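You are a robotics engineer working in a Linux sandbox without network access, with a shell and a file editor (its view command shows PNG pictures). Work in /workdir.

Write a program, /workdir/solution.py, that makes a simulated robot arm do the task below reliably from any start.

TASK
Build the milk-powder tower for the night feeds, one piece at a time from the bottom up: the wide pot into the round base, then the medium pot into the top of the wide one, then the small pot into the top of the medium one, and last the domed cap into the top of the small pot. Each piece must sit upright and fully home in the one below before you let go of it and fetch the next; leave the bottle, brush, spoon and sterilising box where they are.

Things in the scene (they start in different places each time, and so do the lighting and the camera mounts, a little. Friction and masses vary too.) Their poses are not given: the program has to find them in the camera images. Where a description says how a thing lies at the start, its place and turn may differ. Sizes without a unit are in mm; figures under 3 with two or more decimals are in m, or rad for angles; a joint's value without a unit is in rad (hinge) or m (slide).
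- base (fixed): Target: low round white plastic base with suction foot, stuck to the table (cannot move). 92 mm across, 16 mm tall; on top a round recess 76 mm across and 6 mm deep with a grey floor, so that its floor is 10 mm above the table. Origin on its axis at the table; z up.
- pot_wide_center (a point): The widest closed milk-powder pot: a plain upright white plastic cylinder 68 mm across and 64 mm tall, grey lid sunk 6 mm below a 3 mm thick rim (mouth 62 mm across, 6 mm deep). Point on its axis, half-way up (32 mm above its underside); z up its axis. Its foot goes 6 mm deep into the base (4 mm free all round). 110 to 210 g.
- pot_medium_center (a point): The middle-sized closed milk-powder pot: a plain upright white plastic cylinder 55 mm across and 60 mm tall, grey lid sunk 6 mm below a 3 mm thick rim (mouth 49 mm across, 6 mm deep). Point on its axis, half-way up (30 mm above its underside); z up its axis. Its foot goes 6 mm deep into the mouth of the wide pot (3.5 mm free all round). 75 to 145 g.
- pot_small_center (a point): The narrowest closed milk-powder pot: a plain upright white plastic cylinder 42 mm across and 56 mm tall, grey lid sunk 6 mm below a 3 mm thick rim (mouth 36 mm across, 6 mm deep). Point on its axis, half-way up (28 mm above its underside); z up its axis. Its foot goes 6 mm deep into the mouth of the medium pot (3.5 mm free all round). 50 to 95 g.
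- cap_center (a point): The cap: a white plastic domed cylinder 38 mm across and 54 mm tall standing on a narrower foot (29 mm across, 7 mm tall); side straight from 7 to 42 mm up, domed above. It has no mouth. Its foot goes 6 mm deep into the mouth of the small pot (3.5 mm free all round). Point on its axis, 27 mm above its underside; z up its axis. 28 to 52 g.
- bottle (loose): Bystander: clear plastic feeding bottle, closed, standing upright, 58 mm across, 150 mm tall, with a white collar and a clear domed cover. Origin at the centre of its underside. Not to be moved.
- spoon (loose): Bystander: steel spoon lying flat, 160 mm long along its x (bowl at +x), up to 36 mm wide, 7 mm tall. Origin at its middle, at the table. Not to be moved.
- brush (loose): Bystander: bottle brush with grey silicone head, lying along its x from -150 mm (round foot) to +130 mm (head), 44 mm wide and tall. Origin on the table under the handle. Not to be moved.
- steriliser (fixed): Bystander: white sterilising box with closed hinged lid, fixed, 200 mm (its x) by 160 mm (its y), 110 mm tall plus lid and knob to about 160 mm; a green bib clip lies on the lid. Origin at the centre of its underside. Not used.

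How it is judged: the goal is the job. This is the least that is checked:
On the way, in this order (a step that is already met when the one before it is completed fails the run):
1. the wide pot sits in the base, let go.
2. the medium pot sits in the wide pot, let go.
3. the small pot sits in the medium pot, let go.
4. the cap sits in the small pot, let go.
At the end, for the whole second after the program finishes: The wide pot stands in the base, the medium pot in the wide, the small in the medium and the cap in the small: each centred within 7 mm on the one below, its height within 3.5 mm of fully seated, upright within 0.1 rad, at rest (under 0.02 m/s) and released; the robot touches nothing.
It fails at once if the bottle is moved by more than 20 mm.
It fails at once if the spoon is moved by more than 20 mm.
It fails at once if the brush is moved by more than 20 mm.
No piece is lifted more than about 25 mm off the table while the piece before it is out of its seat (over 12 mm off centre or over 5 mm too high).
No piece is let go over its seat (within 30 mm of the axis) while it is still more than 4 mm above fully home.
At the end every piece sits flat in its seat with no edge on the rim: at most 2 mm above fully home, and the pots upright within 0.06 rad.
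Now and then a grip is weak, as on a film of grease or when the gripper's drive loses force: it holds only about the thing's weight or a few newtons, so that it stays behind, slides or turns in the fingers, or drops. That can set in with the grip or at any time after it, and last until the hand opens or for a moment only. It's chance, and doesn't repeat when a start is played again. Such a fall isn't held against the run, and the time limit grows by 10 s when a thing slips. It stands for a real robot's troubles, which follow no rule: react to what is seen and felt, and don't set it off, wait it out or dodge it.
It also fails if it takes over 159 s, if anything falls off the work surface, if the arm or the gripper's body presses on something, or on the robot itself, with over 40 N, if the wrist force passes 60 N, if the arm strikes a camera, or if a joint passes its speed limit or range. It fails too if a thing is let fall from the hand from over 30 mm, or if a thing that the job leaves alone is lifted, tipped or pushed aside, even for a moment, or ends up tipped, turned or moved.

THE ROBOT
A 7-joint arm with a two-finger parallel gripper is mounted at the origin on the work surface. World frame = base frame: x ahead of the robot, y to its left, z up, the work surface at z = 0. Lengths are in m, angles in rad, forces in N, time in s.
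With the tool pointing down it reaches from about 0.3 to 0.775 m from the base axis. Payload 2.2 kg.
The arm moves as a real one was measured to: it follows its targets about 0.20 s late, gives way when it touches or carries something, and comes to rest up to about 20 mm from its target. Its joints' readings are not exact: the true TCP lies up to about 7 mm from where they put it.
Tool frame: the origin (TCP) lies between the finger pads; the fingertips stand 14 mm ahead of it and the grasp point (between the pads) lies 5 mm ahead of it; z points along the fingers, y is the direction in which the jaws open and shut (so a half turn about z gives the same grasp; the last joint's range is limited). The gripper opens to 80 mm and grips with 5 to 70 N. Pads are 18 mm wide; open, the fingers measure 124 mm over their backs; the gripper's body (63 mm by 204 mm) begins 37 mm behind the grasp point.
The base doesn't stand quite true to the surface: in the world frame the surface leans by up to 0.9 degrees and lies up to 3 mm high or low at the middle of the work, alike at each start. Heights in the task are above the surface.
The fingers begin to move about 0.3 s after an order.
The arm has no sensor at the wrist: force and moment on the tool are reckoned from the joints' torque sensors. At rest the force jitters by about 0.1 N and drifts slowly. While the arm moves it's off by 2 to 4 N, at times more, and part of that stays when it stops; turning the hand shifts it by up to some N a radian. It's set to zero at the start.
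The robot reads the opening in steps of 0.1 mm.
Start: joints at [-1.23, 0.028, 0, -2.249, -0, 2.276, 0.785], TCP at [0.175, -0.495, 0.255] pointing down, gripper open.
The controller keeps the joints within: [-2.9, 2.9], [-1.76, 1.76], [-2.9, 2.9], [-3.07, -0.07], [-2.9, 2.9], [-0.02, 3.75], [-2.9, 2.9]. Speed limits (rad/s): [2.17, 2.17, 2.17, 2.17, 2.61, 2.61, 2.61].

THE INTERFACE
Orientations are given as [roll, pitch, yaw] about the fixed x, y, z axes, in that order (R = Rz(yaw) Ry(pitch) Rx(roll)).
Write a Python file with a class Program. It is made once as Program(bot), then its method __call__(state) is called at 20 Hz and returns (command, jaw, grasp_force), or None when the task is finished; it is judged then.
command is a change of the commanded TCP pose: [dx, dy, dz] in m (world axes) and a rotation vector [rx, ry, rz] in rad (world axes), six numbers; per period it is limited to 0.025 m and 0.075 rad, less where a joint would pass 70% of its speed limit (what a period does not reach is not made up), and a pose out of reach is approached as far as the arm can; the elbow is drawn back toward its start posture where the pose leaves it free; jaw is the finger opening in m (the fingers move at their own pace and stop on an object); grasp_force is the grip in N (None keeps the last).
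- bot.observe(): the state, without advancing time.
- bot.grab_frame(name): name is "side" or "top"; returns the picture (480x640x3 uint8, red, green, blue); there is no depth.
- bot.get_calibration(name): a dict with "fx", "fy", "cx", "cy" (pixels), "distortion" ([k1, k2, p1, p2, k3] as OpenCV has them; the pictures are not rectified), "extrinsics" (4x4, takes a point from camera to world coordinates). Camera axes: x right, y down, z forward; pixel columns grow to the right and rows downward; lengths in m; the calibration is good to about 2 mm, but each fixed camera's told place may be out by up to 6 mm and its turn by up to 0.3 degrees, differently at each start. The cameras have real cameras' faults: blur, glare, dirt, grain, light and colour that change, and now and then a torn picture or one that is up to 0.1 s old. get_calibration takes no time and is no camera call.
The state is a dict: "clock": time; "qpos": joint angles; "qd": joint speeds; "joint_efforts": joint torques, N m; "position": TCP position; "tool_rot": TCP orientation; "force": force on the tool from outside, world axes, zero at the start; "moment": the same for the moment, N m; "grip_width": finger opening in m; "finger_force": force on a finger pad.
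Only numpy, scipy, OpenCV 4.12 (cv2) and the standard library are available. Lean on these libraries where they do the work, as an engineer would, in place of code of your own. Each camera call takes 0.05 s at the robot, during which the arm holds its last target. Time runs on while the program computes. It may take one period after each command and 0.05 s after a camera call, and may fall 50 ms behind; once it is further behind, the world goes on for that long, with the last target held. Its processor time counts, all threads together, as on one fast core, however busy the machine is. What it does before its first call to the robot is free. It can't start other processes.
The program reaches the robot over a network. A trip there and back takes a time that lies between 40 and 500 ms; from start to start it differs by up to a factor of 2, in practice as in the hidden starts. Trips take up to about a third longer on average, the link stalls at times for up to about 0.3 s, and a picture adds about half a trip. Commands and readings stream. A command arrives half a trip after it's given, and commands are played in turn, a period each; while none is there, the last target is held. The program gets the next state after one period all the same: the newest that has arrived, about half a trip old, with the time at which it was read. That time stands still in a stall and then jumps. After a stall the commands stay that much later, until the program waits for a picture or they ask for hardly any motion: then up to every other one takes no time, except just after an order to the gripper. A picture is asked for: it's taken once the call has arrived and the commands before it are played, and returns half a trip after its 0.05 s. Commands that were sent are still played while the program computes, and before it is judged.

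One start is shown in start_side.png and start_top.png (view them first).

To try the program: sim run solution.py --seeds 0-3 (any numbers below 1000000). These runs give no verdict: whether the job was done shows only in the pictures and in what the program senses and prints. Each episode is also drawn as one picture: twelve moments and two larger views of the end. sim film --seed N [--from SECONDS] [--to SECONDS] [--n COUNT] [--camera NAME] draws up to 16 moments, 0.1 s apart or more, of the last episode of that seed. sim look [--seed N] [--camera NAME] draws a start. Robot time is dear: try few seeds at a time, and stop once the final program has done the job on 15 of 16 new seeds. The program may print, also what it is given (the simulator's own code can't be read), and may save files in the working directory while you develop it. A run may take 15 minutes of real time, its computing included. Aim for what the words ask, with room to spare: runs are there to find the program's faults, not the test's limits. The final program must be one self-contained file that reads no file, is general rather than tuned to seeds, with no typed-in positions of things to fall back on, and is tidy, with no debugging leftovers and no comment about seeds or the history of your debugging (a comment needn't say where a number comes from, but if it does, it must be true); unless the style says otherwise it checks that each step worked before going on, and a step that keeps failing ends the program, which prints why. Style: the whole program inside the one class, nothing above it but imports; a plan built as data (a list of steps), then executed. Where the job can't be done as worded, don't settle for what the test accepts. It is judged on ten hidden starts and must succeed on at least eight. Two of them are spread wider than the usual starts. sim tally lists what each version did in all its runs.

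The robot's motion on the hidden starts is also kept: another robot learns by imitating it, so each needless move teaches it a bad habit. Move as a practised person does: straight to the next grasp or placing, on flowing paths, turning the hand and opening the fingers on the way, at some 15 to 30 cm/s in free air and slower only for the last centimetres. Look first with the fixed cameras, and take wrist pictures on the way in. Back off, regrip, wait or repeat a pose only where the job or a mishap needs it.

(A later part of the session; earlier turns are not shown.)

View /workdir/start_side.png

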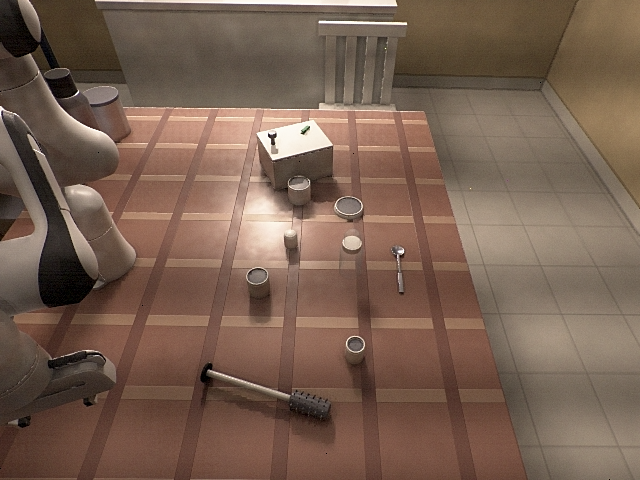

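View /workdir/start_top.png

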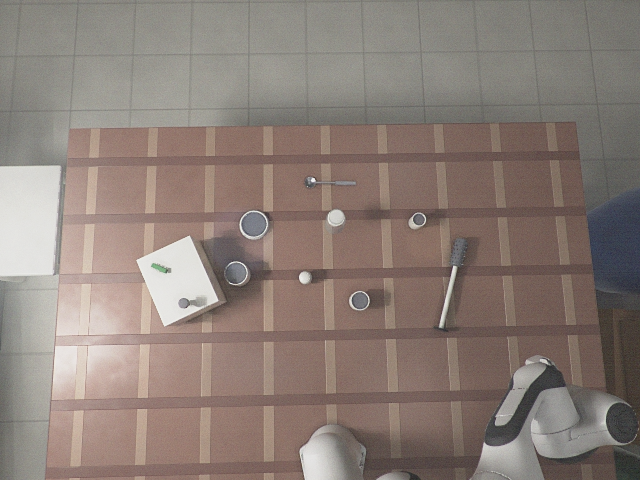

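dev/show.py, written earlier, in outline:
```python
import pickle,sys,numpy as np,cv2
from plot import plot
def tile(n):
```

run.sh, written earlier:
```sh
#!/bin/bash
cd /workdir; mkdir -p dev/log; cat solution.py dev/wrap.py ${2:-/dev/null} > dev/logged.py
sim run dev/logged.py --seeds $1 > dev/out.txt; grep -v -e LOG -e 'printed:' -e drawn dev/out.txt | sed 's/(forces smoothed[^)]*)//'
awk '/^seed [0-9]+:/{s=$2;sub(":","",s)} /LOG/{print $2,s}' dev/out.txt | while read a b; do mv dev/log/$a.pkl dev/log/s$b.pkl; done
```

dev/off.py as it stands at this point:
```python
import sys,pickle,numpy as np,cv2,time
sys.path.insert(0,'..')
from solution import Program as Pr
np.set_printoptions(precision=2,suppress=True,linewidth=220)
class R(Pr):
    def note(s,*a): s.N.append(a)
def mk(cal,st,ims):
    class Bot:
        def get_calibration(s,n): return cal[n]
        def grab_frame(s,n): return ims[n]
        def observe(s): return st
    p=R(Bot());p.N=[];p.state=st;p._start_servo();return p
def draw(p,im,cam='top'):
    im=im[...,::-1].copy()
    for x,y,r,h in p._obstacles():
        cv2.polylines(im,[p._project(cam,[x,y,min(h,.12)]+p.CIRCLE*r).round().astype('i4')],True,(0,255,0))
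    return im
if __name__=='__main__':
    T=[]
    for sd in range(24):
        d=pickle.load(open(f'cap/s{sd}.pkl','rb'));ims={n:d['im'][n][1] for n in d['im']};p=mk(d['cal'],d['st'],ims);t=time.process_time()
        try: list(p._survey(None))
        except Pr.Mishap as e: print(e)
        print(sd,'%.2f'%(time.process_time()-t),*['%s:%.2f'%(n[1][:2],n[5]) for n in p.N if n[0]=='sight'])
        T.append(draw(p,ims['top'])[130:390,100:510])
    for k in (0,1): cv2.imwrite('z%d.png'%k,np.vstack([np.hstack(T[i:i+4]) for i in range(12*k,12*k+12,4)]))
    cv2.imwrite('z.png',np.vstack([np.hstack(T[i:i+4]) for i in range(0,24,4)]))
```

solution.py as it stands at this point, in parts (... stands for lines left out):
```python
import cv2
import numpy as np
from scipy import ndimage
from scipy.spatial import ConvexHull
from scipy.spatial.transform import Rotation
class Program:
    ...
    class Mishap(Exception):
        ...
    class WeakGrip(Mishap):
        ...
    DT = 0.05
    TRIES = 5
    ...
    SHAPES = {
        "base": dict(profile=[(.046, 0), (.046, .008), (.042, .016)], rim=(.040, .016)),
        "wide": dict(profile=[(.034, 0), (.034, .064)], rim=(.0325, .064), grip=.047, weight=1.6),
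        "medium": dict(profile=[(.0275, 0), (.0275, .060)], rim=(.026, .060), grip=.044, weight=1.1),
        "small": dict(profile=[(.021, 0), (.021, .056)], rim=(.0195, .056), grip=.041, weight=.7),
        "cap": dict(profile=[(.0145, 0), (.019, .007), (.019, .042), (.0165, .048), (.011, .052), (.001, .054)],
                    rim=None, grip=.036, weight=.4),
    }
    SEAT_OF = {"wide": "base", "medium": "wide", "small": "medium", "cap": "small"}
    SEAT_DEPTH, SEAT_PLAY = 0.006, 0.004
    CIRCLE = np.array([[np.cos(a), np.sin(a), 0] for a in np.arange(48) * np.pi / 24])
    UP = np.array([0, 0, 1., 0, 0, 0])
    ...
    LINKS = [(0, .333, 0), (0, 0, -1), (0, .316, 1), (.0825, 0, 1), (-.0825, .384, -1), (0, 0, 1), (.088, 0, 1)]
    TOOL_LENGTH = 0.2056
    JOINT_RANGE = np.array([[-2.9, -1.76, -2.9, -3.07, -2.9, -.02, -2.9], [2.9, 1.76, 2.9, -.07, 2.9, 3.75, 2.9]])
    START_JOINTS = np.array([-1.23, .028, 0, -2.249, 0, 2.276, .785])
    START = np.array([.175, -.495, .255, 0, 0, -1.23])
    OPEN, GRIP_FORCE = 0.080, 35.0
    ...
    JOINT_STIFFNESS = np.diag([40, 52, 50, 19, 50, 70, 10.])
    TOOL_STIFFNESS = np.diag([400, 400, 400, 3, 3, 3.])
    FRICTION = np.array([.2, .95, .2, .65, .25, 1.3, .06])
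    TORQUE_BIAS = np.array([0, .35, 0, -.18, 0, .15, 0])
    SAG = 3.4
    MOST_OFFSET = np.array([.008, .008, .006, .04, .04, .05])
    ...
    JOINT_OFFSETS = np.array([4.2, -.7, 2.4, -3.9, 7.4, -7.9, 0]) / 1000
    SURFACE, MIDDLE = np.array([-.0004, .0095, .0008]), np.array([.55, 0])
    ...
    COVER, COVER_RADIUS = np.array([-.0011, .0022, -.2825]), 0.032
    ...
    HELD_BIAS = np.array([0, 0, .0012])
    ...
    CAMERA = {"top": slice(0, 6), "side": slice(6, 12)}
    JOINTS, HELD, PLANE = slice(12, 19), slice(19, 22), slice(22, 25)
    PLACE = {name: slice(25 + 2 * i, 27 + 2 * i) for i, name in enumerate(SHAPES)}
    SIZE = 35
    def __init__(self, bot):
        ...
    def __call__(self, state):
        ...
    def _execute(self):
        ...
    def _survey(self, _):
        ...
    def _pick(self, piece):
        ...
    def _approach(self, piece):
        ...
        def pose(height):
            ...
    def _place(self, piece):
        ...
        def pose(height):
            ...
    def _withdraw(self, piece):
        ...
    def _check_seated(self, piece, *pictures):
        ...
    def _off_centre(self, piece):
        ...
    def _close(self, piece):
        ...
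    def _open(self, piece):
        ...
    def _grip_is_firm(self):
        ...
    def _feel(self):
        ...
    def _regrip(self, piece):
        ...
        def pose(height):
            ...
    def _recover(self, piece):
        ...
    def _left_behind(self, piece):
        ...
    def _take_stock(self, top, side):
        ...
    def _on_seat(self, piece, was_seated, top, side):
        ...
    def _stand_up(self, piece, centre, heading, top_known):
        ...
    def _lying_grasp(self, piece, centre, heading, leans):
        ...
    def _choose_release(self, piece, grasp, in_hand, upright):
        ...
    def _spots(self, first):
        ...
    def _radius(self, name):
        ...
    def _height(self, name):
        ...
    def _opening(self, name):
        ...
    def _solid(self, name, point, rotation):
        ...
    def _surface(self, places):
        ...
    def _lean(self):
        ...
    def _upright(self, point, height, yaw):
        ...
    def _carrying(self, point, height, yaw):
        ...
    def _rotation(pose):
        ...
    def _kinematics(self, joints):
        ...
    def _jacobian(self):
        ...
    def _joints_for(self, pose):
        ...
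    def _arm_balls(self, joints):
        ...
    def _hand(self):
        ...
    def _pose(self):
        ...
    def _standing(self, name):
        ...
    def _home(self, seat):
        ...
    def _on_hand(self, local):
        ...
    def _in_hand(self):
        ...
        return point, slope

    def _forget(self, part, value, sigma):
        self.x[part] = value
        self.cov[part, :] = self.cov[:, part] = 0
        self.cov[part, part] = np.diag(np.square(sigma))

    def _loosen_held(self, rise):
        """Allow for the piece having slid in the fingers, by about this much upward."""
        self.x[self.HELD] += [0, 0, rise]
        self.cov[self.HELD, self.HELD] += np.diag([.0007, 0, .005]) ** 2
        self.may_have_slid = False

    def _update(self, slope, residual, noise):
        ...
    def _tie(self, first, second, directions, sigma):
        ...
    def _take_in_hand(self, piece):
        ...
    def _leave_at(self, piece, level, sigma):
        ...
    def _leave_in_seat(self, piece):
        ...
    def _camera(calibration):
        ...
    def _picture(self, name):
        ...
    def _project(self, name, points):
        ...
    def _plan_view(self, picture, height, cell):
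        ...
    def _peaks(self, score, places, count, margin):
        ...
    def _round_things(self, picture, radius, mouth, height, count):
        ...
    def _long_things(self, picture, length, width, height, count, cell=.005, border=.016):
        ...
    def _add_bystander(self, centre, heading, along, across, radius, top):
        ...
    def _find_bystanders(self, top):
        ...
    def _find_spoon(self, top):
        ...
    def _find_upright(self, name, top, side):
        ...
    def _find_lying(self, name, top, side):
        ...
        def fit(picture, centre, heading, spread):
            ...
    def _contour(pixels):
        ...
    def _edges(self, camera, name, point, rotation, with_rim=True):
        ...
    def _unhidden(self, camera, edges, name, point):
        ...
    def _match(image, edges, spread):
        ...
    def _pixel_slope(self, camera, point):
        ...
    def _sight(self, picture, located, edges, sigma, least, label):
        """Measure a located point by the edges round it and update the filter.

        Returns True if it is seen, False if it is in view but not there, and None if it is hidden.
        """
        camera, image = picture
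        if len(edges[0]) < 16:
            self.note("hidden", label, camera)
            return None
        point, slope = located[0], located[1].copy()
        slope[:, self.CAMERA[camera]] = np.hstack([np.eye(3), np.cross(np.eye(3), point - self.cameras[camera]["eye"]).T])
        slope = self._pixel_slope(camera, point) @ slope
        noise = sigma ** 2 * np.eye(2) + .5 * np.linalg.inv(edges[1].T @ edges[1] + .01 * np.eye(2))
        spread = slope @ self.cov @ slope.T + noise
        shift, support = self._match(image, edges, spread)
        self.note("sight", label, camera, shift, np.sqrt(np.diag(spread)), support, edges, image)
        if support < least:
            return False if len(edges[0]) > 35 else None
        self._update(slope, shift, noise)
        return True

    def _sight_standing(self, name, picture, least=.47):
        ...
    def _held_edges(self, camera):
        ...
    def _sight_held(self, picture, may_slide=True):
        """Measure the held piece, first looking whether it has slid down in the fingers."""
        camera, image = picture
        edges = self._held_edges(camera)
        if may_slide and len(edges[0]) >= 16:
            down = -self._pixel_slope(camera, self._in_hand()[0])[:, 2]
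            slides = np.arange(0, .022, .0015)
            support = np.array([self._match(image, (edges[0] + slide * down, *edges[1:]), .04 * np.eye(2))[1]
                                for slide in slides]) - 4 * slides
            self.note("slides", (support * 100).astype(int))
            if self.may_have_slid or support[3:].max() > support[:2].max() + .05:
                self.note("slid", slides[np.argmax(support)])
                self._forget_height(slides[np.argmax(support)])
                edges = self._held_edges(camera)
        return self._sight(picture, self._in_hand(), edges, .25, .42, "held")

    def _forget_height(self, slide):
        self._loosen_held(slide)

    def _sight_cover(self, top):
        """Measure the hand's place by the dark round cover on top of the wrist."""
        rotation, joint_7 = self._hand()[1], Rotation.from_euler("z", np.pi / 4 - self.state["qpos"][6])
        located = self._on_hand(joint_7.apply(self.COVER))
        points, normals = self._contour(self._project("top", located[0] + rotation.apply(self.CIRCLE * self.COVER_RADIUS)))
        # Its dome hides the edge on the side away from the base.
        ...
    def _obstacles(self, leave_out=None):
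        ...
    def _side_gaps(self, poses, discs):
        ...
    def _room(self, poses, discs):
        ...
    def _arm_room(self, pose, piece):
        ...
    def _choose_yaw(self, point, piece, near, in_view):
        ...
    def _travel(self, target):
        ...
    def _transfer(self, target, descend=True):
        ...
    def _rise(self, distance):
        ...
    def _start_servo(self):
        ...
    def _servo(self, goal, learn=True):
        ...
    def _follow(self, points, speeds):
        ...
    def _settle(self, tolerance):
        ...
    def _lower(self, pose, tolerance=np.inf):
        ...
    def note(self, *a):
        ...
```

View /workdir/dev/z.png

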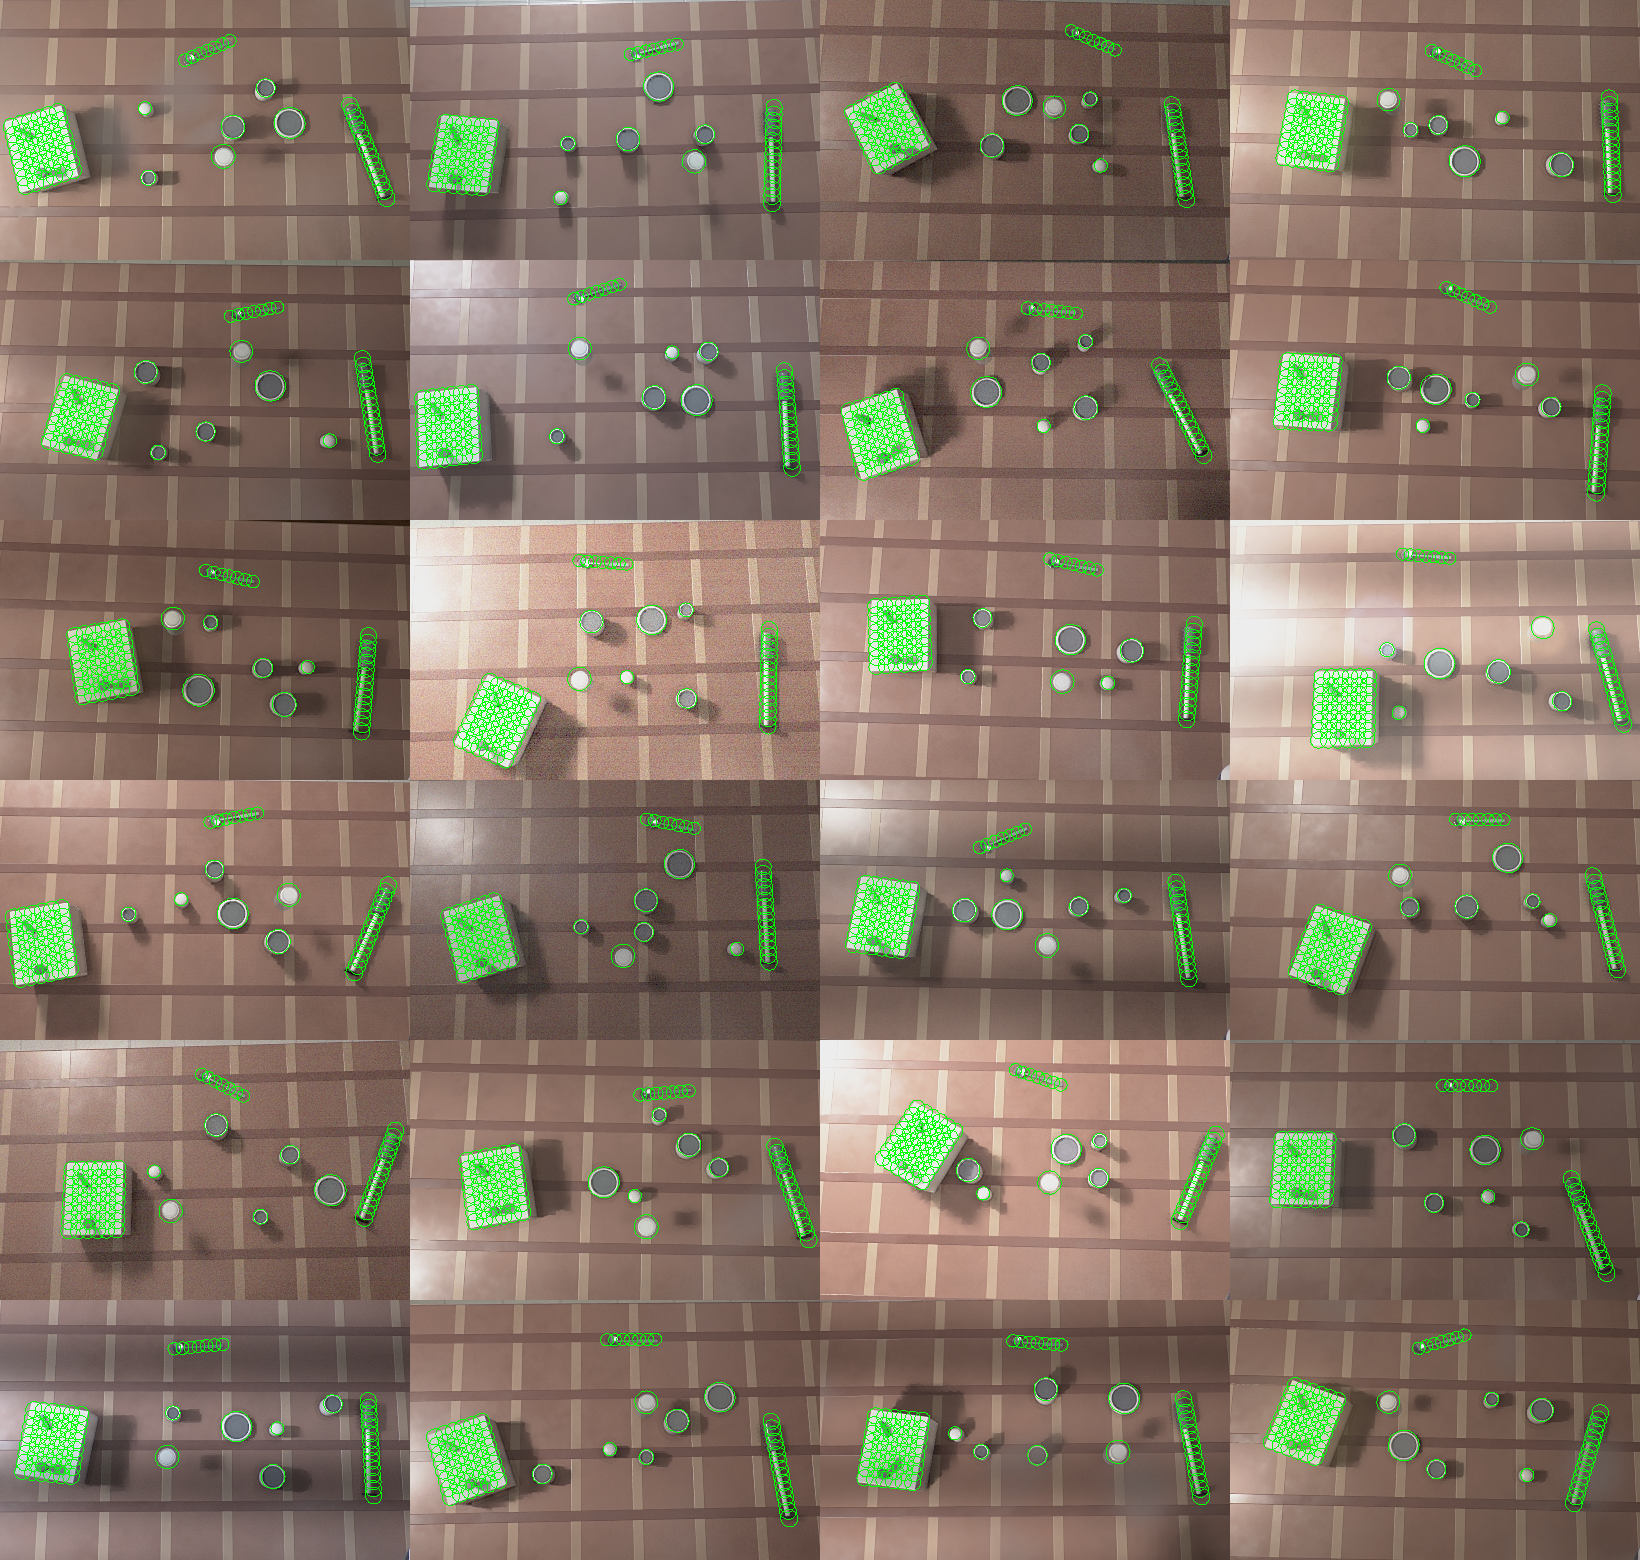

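```bash
cd /workdir; python3 - <<'E'
s=open('solution.py').read()
s=s.replace('''        shift, support = self._match(image, edges, spread)
        self.note("sight"''','''        shift, support = self._match(image, edges, spread)
        if np.linalg.norm(shift) > 1:
            rest, support = self._match(image, (edges[0] + shift, *edges[1:]), .3 * np.eye(2))
            shift += rest
        self.note("sight"''')
s=s.replace("self._forget_height(slides","self._loosen_held(slides").replace('''    def _forget_height(self, slide):
        self._loosen_held(slide)

''','').replace("def _loosen_held(self, rise):","def _loosen_held(self, slide):").replace("by about this much upward","by about this much downward").replace("+= [0, 0, rise]","+= [0, 0, slide]")
open('solution.py','w').write(s)
E
cd dev; export OMP_NUM_THREADS=1; python3 off.py | awk '{print}' | sed -n '10,11p;14p;22p'; cat > offl.py <<'E'
from off import *
T=[]
for sd in (15,16,17):
    d=pickle.load(open(f'logd/s{sd}.pkl','rb'));P=d['P'];ims={'top':P[0][1],'side':P[1][1]};p=mk(d['cal'],P[1][2],ims);list(p._survey(None))
    p.state=P[-1][2];top,side=('top',P[-2][1]),('side',P[-1][1]);p.N=[]
    lost=p._take_stock(top,side);print(sd,lost,*['%s/%s:%.2f'%(n[1][:2],n[2][0],n[5]) for n in p.N if n[0]=='sight'])
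    a,b=draw(p,top[1]),side[1][...,::-1].copy()
    for n in lost:
        p.N=[];t=time.process_time()
        try:
            c,h,k=p._find_lying(n,top,side);print(k,p.N,'%.2f'%(time.process_time()-t))
            for im,cam in((a,'top'),(b,'side')):
                u=p._project(cam,[c,c+.05*np.array([np.cos(h),np.sin(h),0])]).round().astype(int);cv2.arrowedLine(im,tuple(u[0]),tuple(u[1]),(255,0,0));cv2.putText(im,n[0],tuple(u[0]+10),0,.4,(0,255,255))
            p.N=[];t=time.process_time();g=p._stand_up(n,c,h,k);next(g);print('   ',p.N[0][4:],'%.2f'%(time.process_time()-t))
        except Pr.Mishap as e: print(e,p.N)
    T.append(cv2.resize(np.hstack([a[130:400,170:490],b[130:400,170:490]]),None,fx=2,fy=2))
cv2.imwrite('z.png',np.vstack(T))
E
python3 offl.py
```

View /workdir/dev/z.png

```text
9 0.37 ba:0.75 ba:0.63 wi:0.74 wi:0.65 me:0.79 me:0.67 sm:0.71 sm:0.66 ca:0.71 ca:0.69
10 0.38 ba:0.78 ba:0.63 wi:0.78 wi:0.62 me:0.75 me:0.72 sm:0.71 sm:0.73 ca:0.78 ca:0.49
13 0.33 ba:0.78 ba:0.67 wi:0.79 wi:0.68 me:0.89 me:0.73 sm:0.80 sm:0.71 ca:0.80 ca:0.78
21 0.37 ba:0.80 ba:0.62 wi:0.77 wi:0.74 me:0.80 me:0.68 sm:0.78 sm:0.77 ca:0.79 ca:0.67
15 ['medium', 'small', 'cap'] wi/s:0.34 wi/t:0.69 wi/s:0.67 me/t:0.35 me/t:0.32 me/t:0.25 sm/t:0.38 sm/t:0.37 sm/t:0.33 sm/t:0.24 ca/t:0.52 ca/t:0.48 ca/t:0.47 ca/t:0.30
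True [('lying', 'medium', np.float32(1.5783541), array([ 0.48, -0.17,  0.03]), np.float64(0.7330382858376184), array([157.84,  84.98, 157.84,  84.98,  87.65,  90.38,  87.65,  90.38,  58.07,  56.91,  58.07,  56.91], dtype=float32)), ('end', np.float64(-0.30559197132879196), np.float64(0.7902813299232738))] 0.35
Traceback (most recent call last):
  File "/workdir/dev/offl.py", line 14, in <module>
    p.N=[];t=time.process_time();g=p._stand_up(n,c,h,k);next(g);print('   ',p.N[0][4:],'%.2f'%(time.process_time()-t))
                                                        ~~~~^^^
  File "/workdir/dev/../solution.py", line 369, in _stand_up
    yield from self._transfer(grasp)
  File "/workdir/dev/../solution.py", line 965, in _transfer
    yield from self._follow([start, end, *down], [.2, .27, .18, .06][:2 + len(down)])
  File "/workdir/dev/../solution.py", line 1026, in _follow
    yield self._servo(pose)
          ~~~~~~~~~~~^^^^^^
  File "/workdir/dev/../solution.py", line 990, in _servo
    if learn and self.fresh:
                 ^^^^^^^^^^
AttributeError: 'R' object has no attribute 'fresh'
```

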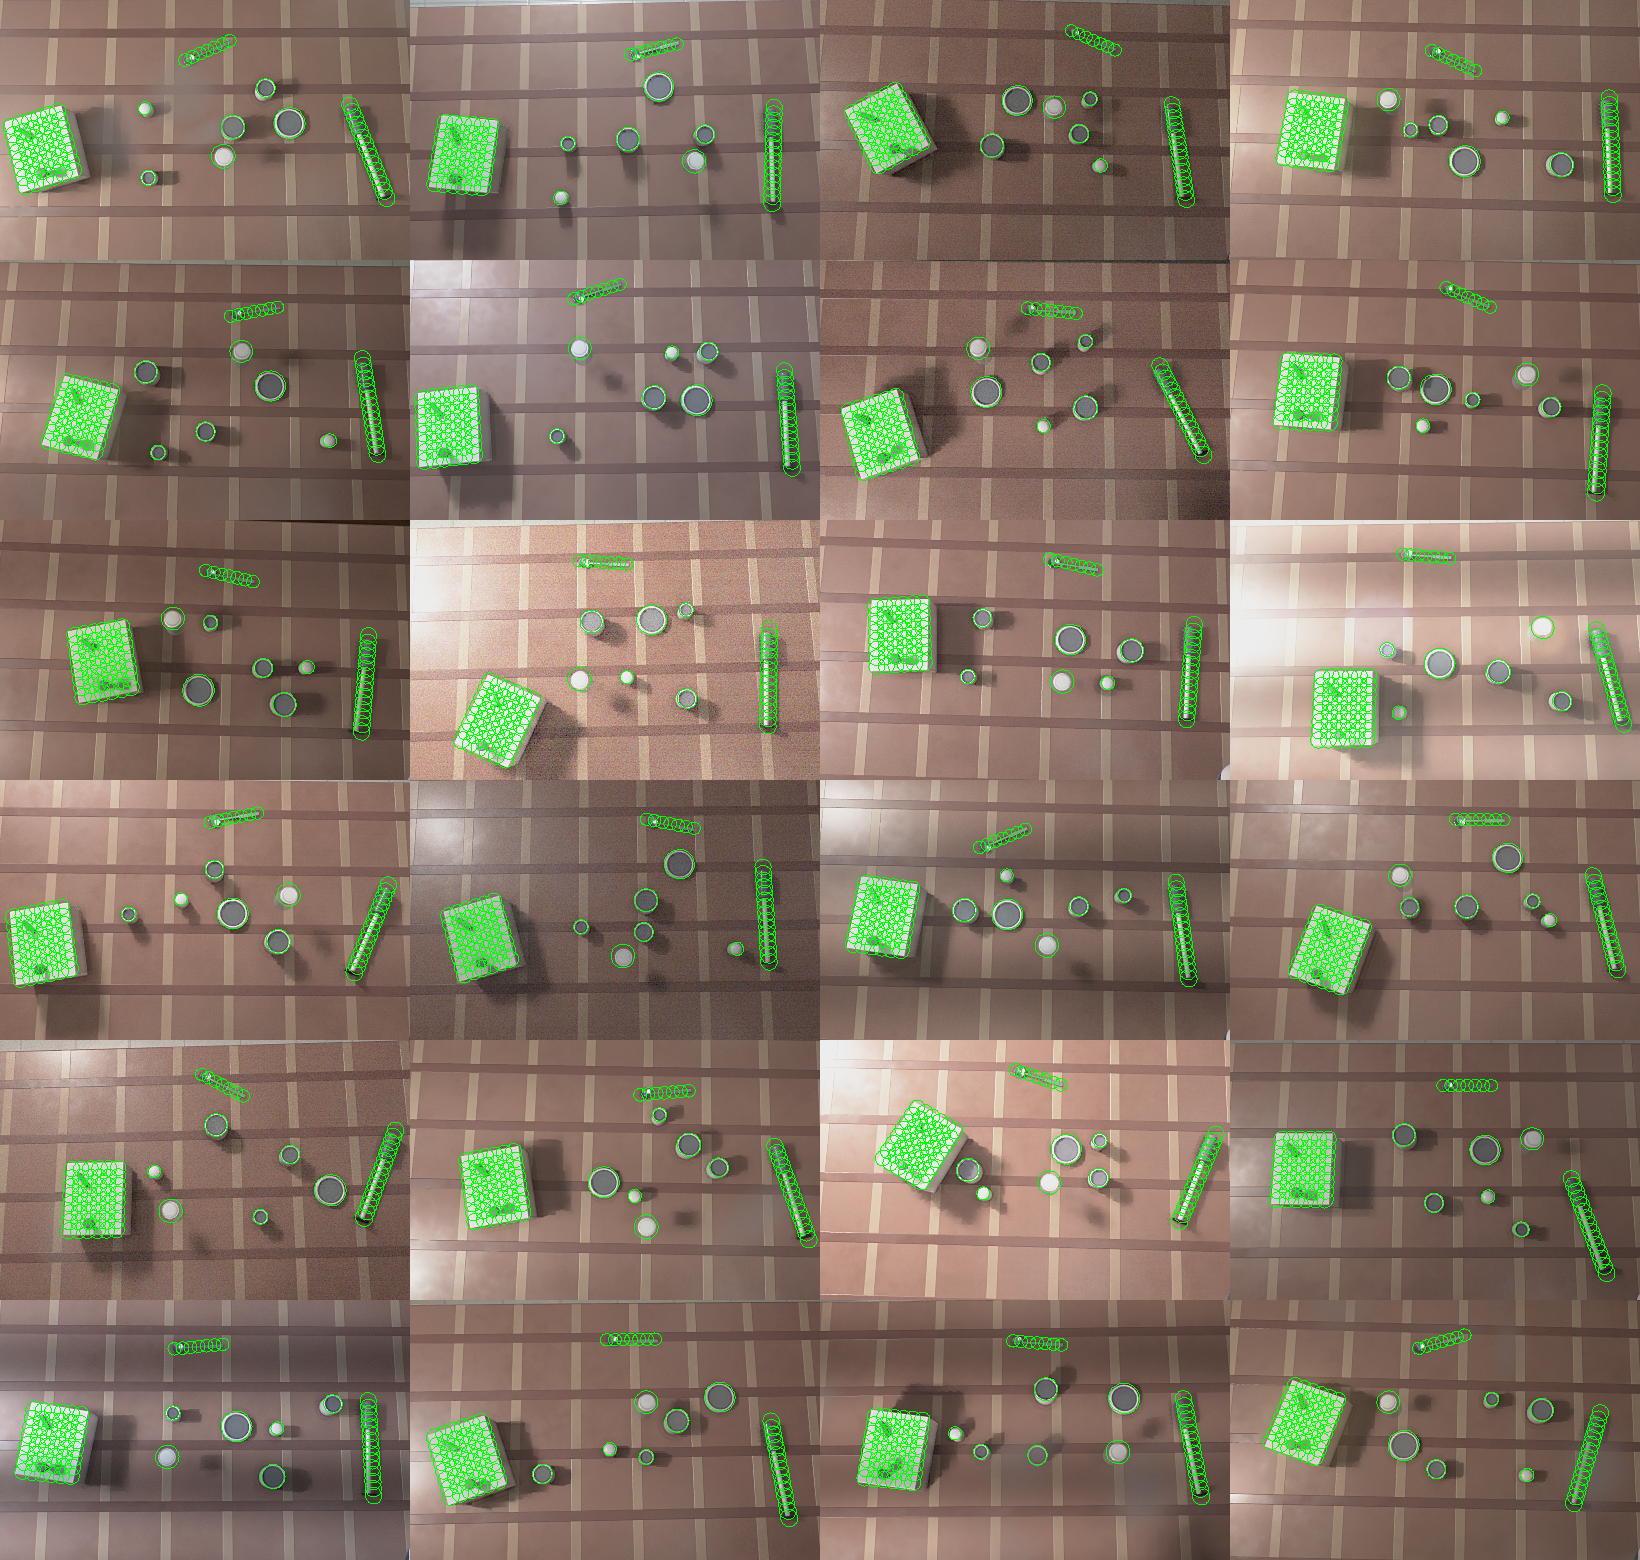

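```bash
cd /workdir/dev; wc -l ../solution.py; sed -i 's/p.N=\[\];p.state=st;/p.N=[];p.fresh=True;p.state=st;/' off.py; export OMP_NUM_THREADS=1; python3 offl.py | sed 's/np.float[0-9]*//g'
```

View /workdir/dev/z.png

```text
1060 ../solution.py
15 ['medium', 'small', 'cap'] wi/s:0.34 wi/t:0.69 wi/s:0.67 me/t:0.35 me/t:0.32 me/t:0.25 sm/t:0.38 sm/t:0.37 sm/t:0.33 sm/t:0.24 ca/t:0.52 ca/t:0.48 ca/t:0.47 ca/t:0.30
True [('lying', 'medium', (1.5783541), array([ 0.48, -0.17,  0.03]), (0.7330382858376184), array([157.84,  84.98, 157.84,  84.98,  87.65,  90.38,  87.65,  90.38,  58.07,  56.91,  58.07,  56.91], dtype=float32)), ('end', (-0.30559197132879196), (0.7902813299232738))] 0.35
    (np.True_, np.True_, (0.050108111425188576), array([ 0.47, -0.18,  0.03,  0.53, -0.58, -2.41]), array([ 0.46, -0.18,  0.04, -0.73, -0.3 , -1.18])) 0.03
False [('lying', 'small', (1.6268663), array([ 0.38, -0.1 ,  0.02]), (3.036872898470133), array([162.69,  71.59, 162.69,  71.59,  81.55,  90.04,  81.55,  90.04,  79.94,  84.56,  79.94,  84.56], dtype=float32)), ('end', (-0.23859479734293187), (1.1374570446735395))] 0.28
    (np.False_, np.False_, (0.09670473935009977), array([ 0.38, -0.1 ,  0.03, -0.  , -0.  ,  3.04]), array([ 0.38, -0.1 ,  0.03,  0.  ,  0.  ,  1.57])) 0.03
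False [('lying', 'cap', (1.6278975), array([0.35, 0.09, 0.02]), (6.133745796940267), array([ 96.72,  69.38,  98.01,  78.42, 159.81,  89.07, 162.79,  93.43,  77.45,  57.42,  76.09,  45.42], dtype=float32))] 0.30
    (np.False_, np.False_, (0.09335387247700394), array([ 0.35,  0.09,  0.02,  0.  ,  0.  , -0.15]), array([ 0.38,  0.06,  0.02,  0.  ,  0.  , -1.57])) 0.07
16 ['medium'] wi/s:0.31 wi/t:0.77 wi/s:0.70 me/t:0.34 me/t:0.29 sm/t:0.66 sm/s:0.73 ca/t:0.57 ca/s:0.75
True [('lying', 'medium', (1.4995923), array([ 0.39, -0.07,  0.03]), (2.887433388230814), array([149.96,  66.97, 149.96,  66.97,  65.11,  71.61,  65.11,  71.61,  59.72,  57.05,  59.72,  57.05], dtype=float32)), ('end', (-0.3372010439776401), (1.1243781094527363))] 0.38
    (np.True_, False, (0.10593322843156353), array([ 0.39, -0.07,  0.03, -0.  , -0.  ,  2.89]), array([ 0.39, -0.07,  0.03,  0.  ,  0.  ,  1.57])) 0.03
17 ['medium', 'small', 'cap'] wi/s:0.37 wi/t:0.82 wi/s:0.71 me/t:0.37 me/t:0.31 me/t:0.30 me/t:0.28 sm/t:0.38 sm/t:0.40 sm/t:0.41 sm/t:0.51 ca/t:0.46 ca/t:0.48 ca/t:0.44 ca/t:0.36
True [('lying', 'medium', (1.5103275), array([0.65, 0.16, 0.03]), (2.0943951023931953), array([151.03,  78.44, 151.03,  78.44,  72.67,  66.78,  72.67,  66.78,  89.35,  85.21,  89.35,  85.21], dtype=float32)), ('end', (-0.6105159010460419), (0.8595744680851064))] 0.39
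    (np.True_, np.True_, (0.009413024459610946), array([ 0.65,  0.17,  0.03, -0.68, -0.39,  2.09]), array([0.65, 0.16, 0.05, 0.73, 0.3 , 1.96])) 0.02
True [('lying', 'small', (1.4569142), array([ 0.37, -0.11,  0.02]), (2.827433388230814), array([145.69,  72.68, 145.69,  72.68,  91.3 ,  80.66,  91.3 ,  80.66,  91.97,  84.04,  91.97,  84.04], dtype=float32)), ('end', (-0.36178301312939304), (0.9168765743073047))] 0.33
    (np.True_, False, (0.02701767858678311), array([ 0.38, -0.11,  0.02,  0.22,  0.66,  2.83]), array([ 0.38, -0.28,  0.02,  0.7 , -0.  ,  1.57])) 0.26
False [('lying', 'cap', (1.4841299), array([0.62, 0.27, 0.02]), (1.5860765716752367), array([148.41,  95.44, 147.97,  94.38,  90.87,  77.72,  83.63,  69.82, 102.61,  78.72,  99.16,  76.04], dtype=float32))] 0.33
    (np.False_, np.False_, (0.061740364965750416), array([ 0.62,  0.26,  0.03,  0.35,  0.01, -1.56]), array([ 0.65,  0.12,  0.03,  0.35,  0.  , -1.57])) 0.14
```

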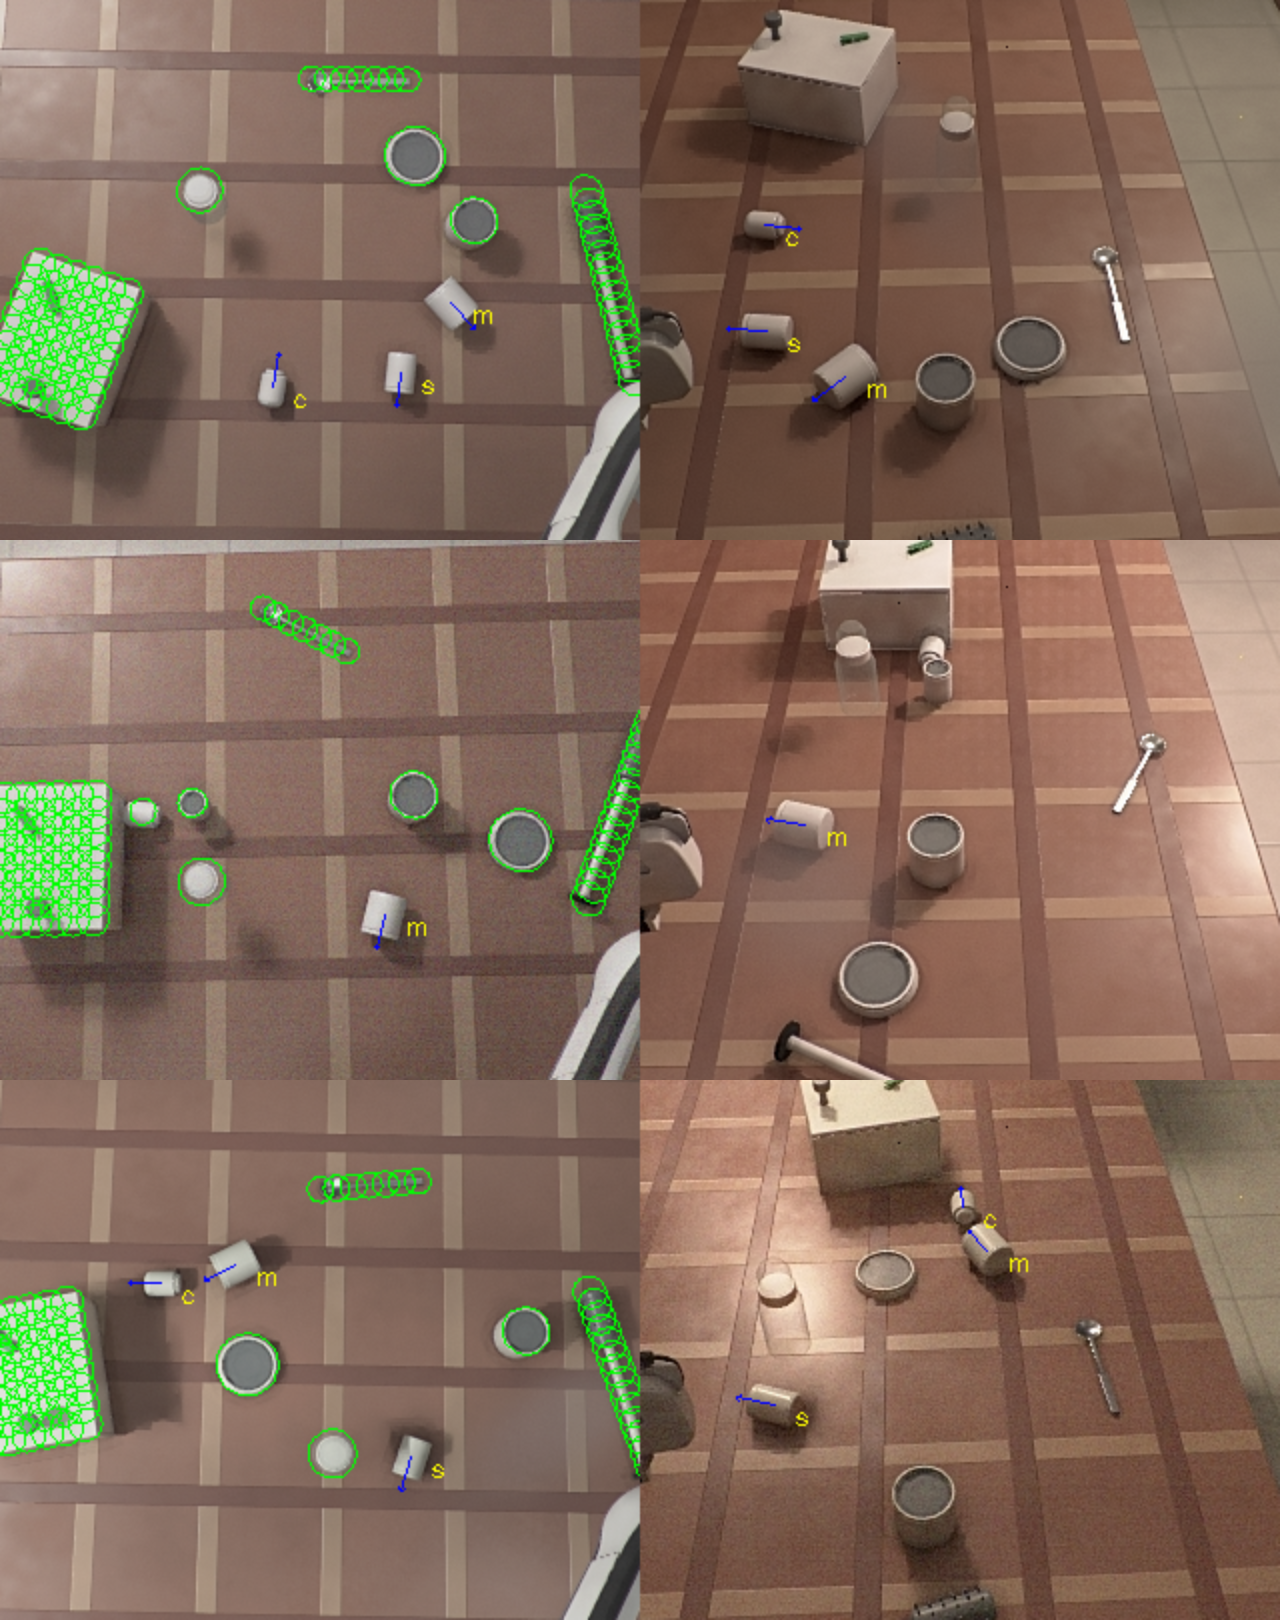

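```bash
cd /workdir; cat > dev/drop1.py <<'E'
class Program(Program):
    def _execute(s):
        yield from s._survey(None)
        rg=np.random.default_rng(s.id);s._feel=lambda:None
        for n in ('cap','small','medium'):
            s.jaw=s._opening(n);s.level['wide']=0.;s.SEAT_OF=dict(s.SEAT_OF,**{n:'base'})
            yield from s._pick(n)
            o=s._obstacles();G=np.array([[x,y] for x in np.arange(.42,.66,.02) for y in np.arange(-.25,.2,.02)])
            room=(np.linalg.norm(G[:,None]-o[:,:2],axis=2)-o[:,2]).min(1);g=G[np.argmax(room)]
            t=s.goal.copy();t[:2]=g;t[2]=.2;t[5]=-1.57+rg.uniform(-.3,.5)
            yield from s._travel(t)
            t[3:5]=np.array([np.sin(t[5]),-np.cos(t[5])])*-.75;t[2]=.062
            yield from s._follow([t],[.15]);yield from s._settle(.005);yield from s._open(n)
            s.x[s.PLACE[n]]=g;t=t.copy();t[2]=.23
            yield from s._follow([t],[.2]);t=t.copy();t[3:5]=0
            yield from s._follow([t],[.2])
        yield from s._follow([s.START],[.28]);yield from s._settle(.01)
        s._picture('top');s._picture('side')
E
dev/run.sh 18-21 dev/drop1.py; cd dev; cp log/s{18,19,20,21}.pkl logd/; cat > offe.py <<'E'
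from off import *
T=[];D=[]
for sd in range(15,22):
    d=pickle.load(open(f'logd/s{sd}.pkl','rb'));P=d['P'];ims={'top':P[0][1],'side':P[1][1]};p=mk(d['cal'],P[1][2],ims);list(p._survey(None))
    p.state=P[-1][2];top,side=('top',P[-2][1]),('side',P[-1][1]);p.level={'base':0.}
    for n in p.SEAT_OF:
        p.N=[]
        try: c,h,k=p._find_lying(n,top,side)
        except Pr.Mishap: print(sd,n,'no',p.N[0][2]);continue
        print(len(D),sd,n,p.N[0][2],p.N[1:]);D.append((p.cameras,p.x,n,c,h,top,side))
        t=np.vstack([cv2.resize(cv2.getRectSubPix(pic[1][...,::-1].copy(),(40,40),tuple(p._project(pic[0],c)[0])),None,fx=5,fy=5,interpolation=cv2.INTER_CUBIC) for pic in(side,top)]);cv2.putText(t,'%d %s %.1f'%(len(T),n,h%6.283),(2,14),0,.5,(0,255,255));T.append(t)
from show import sheet
sheet(T,'z.png',9);pickle.dump(D,open('ends.pkl','wb'))
E
OMP_NUM_THREADS=1 python3 offe.py | sed 's/np.float[0-9]*//g'
```

View /workdir/dev/z.png

```text
seed 18: ran (39.46 s, 0.33 s of it while the program computed)
  peaks : {'wrist_N': 2.16, 'joint_speed': 0.45}
seed 19: ran (35.74 s, 0.33 s of it while the program computed)
  peaks : {'wrist_N': 3.23, 'joint_speed': 0.63}
seed 20: ran (37.33 s, 0.35 s of it while the program computed)
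  peaks : {'wrist_N': 3.92, 'joint_speed': 0.39}
seed 21: ran (37.78 s, 0.38 s of it while the program computed)
  peaks : {'wrist_N': 3.3, 'joint_speed': 0.46}
4 run
15 wide no 0.81355107
0 15 medium 1.580441 [('end', (-0.3056348734668329), (0.7877237851662405))]
1 15 small 1.6269296 [('end', (-0.2385963990698045), (1.1374570446735395))]
2 15 cap 1.622448 []
16 wide no 0.88508725
3 16 medium 1.503793 [('end', (-0.3365930393448965), (1.1226765799256506))]
16 small no 0.97897995
4 16 cap 1.3902732 []
17 wide no 0.87604165
5 17 medium 1.5017724 [('end', (-0.61034234671244), (0.8553191489361701))]
6 17 small 1.4645429 [('end', (-0.3615530014542392), (0.9143576826196473))]
7 17 cap 1.4880984 []
18 wide no 0.826856
18 medium no 0.89177287
8 18 small 1.5218438 [('end', (-0.4920658065401521), (0.6011904761904762))]
9 18 cap 1.515943 []
19 wide no 0.83002853
19 medium no 0.8017667
10 19 small 1.5171471 [('end', (-0.5139149305928232), (0.5))]
11 19 cap 1.5020826 []
20 wide no 0.8828863
20 medium no 0.85419065
12 20 small 1.2143458 [('end', (-0.6968768517892712), (0.39225181598062947))]
13 20 cap 1.4755051 []
21 wide no 0.9265494
21 medium no 0.8822353
14 21 small 1.2472901 [('end', (-0.6772785157846746), (0.3987603305785125))]
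15 21 cap 1.4225035 []
```

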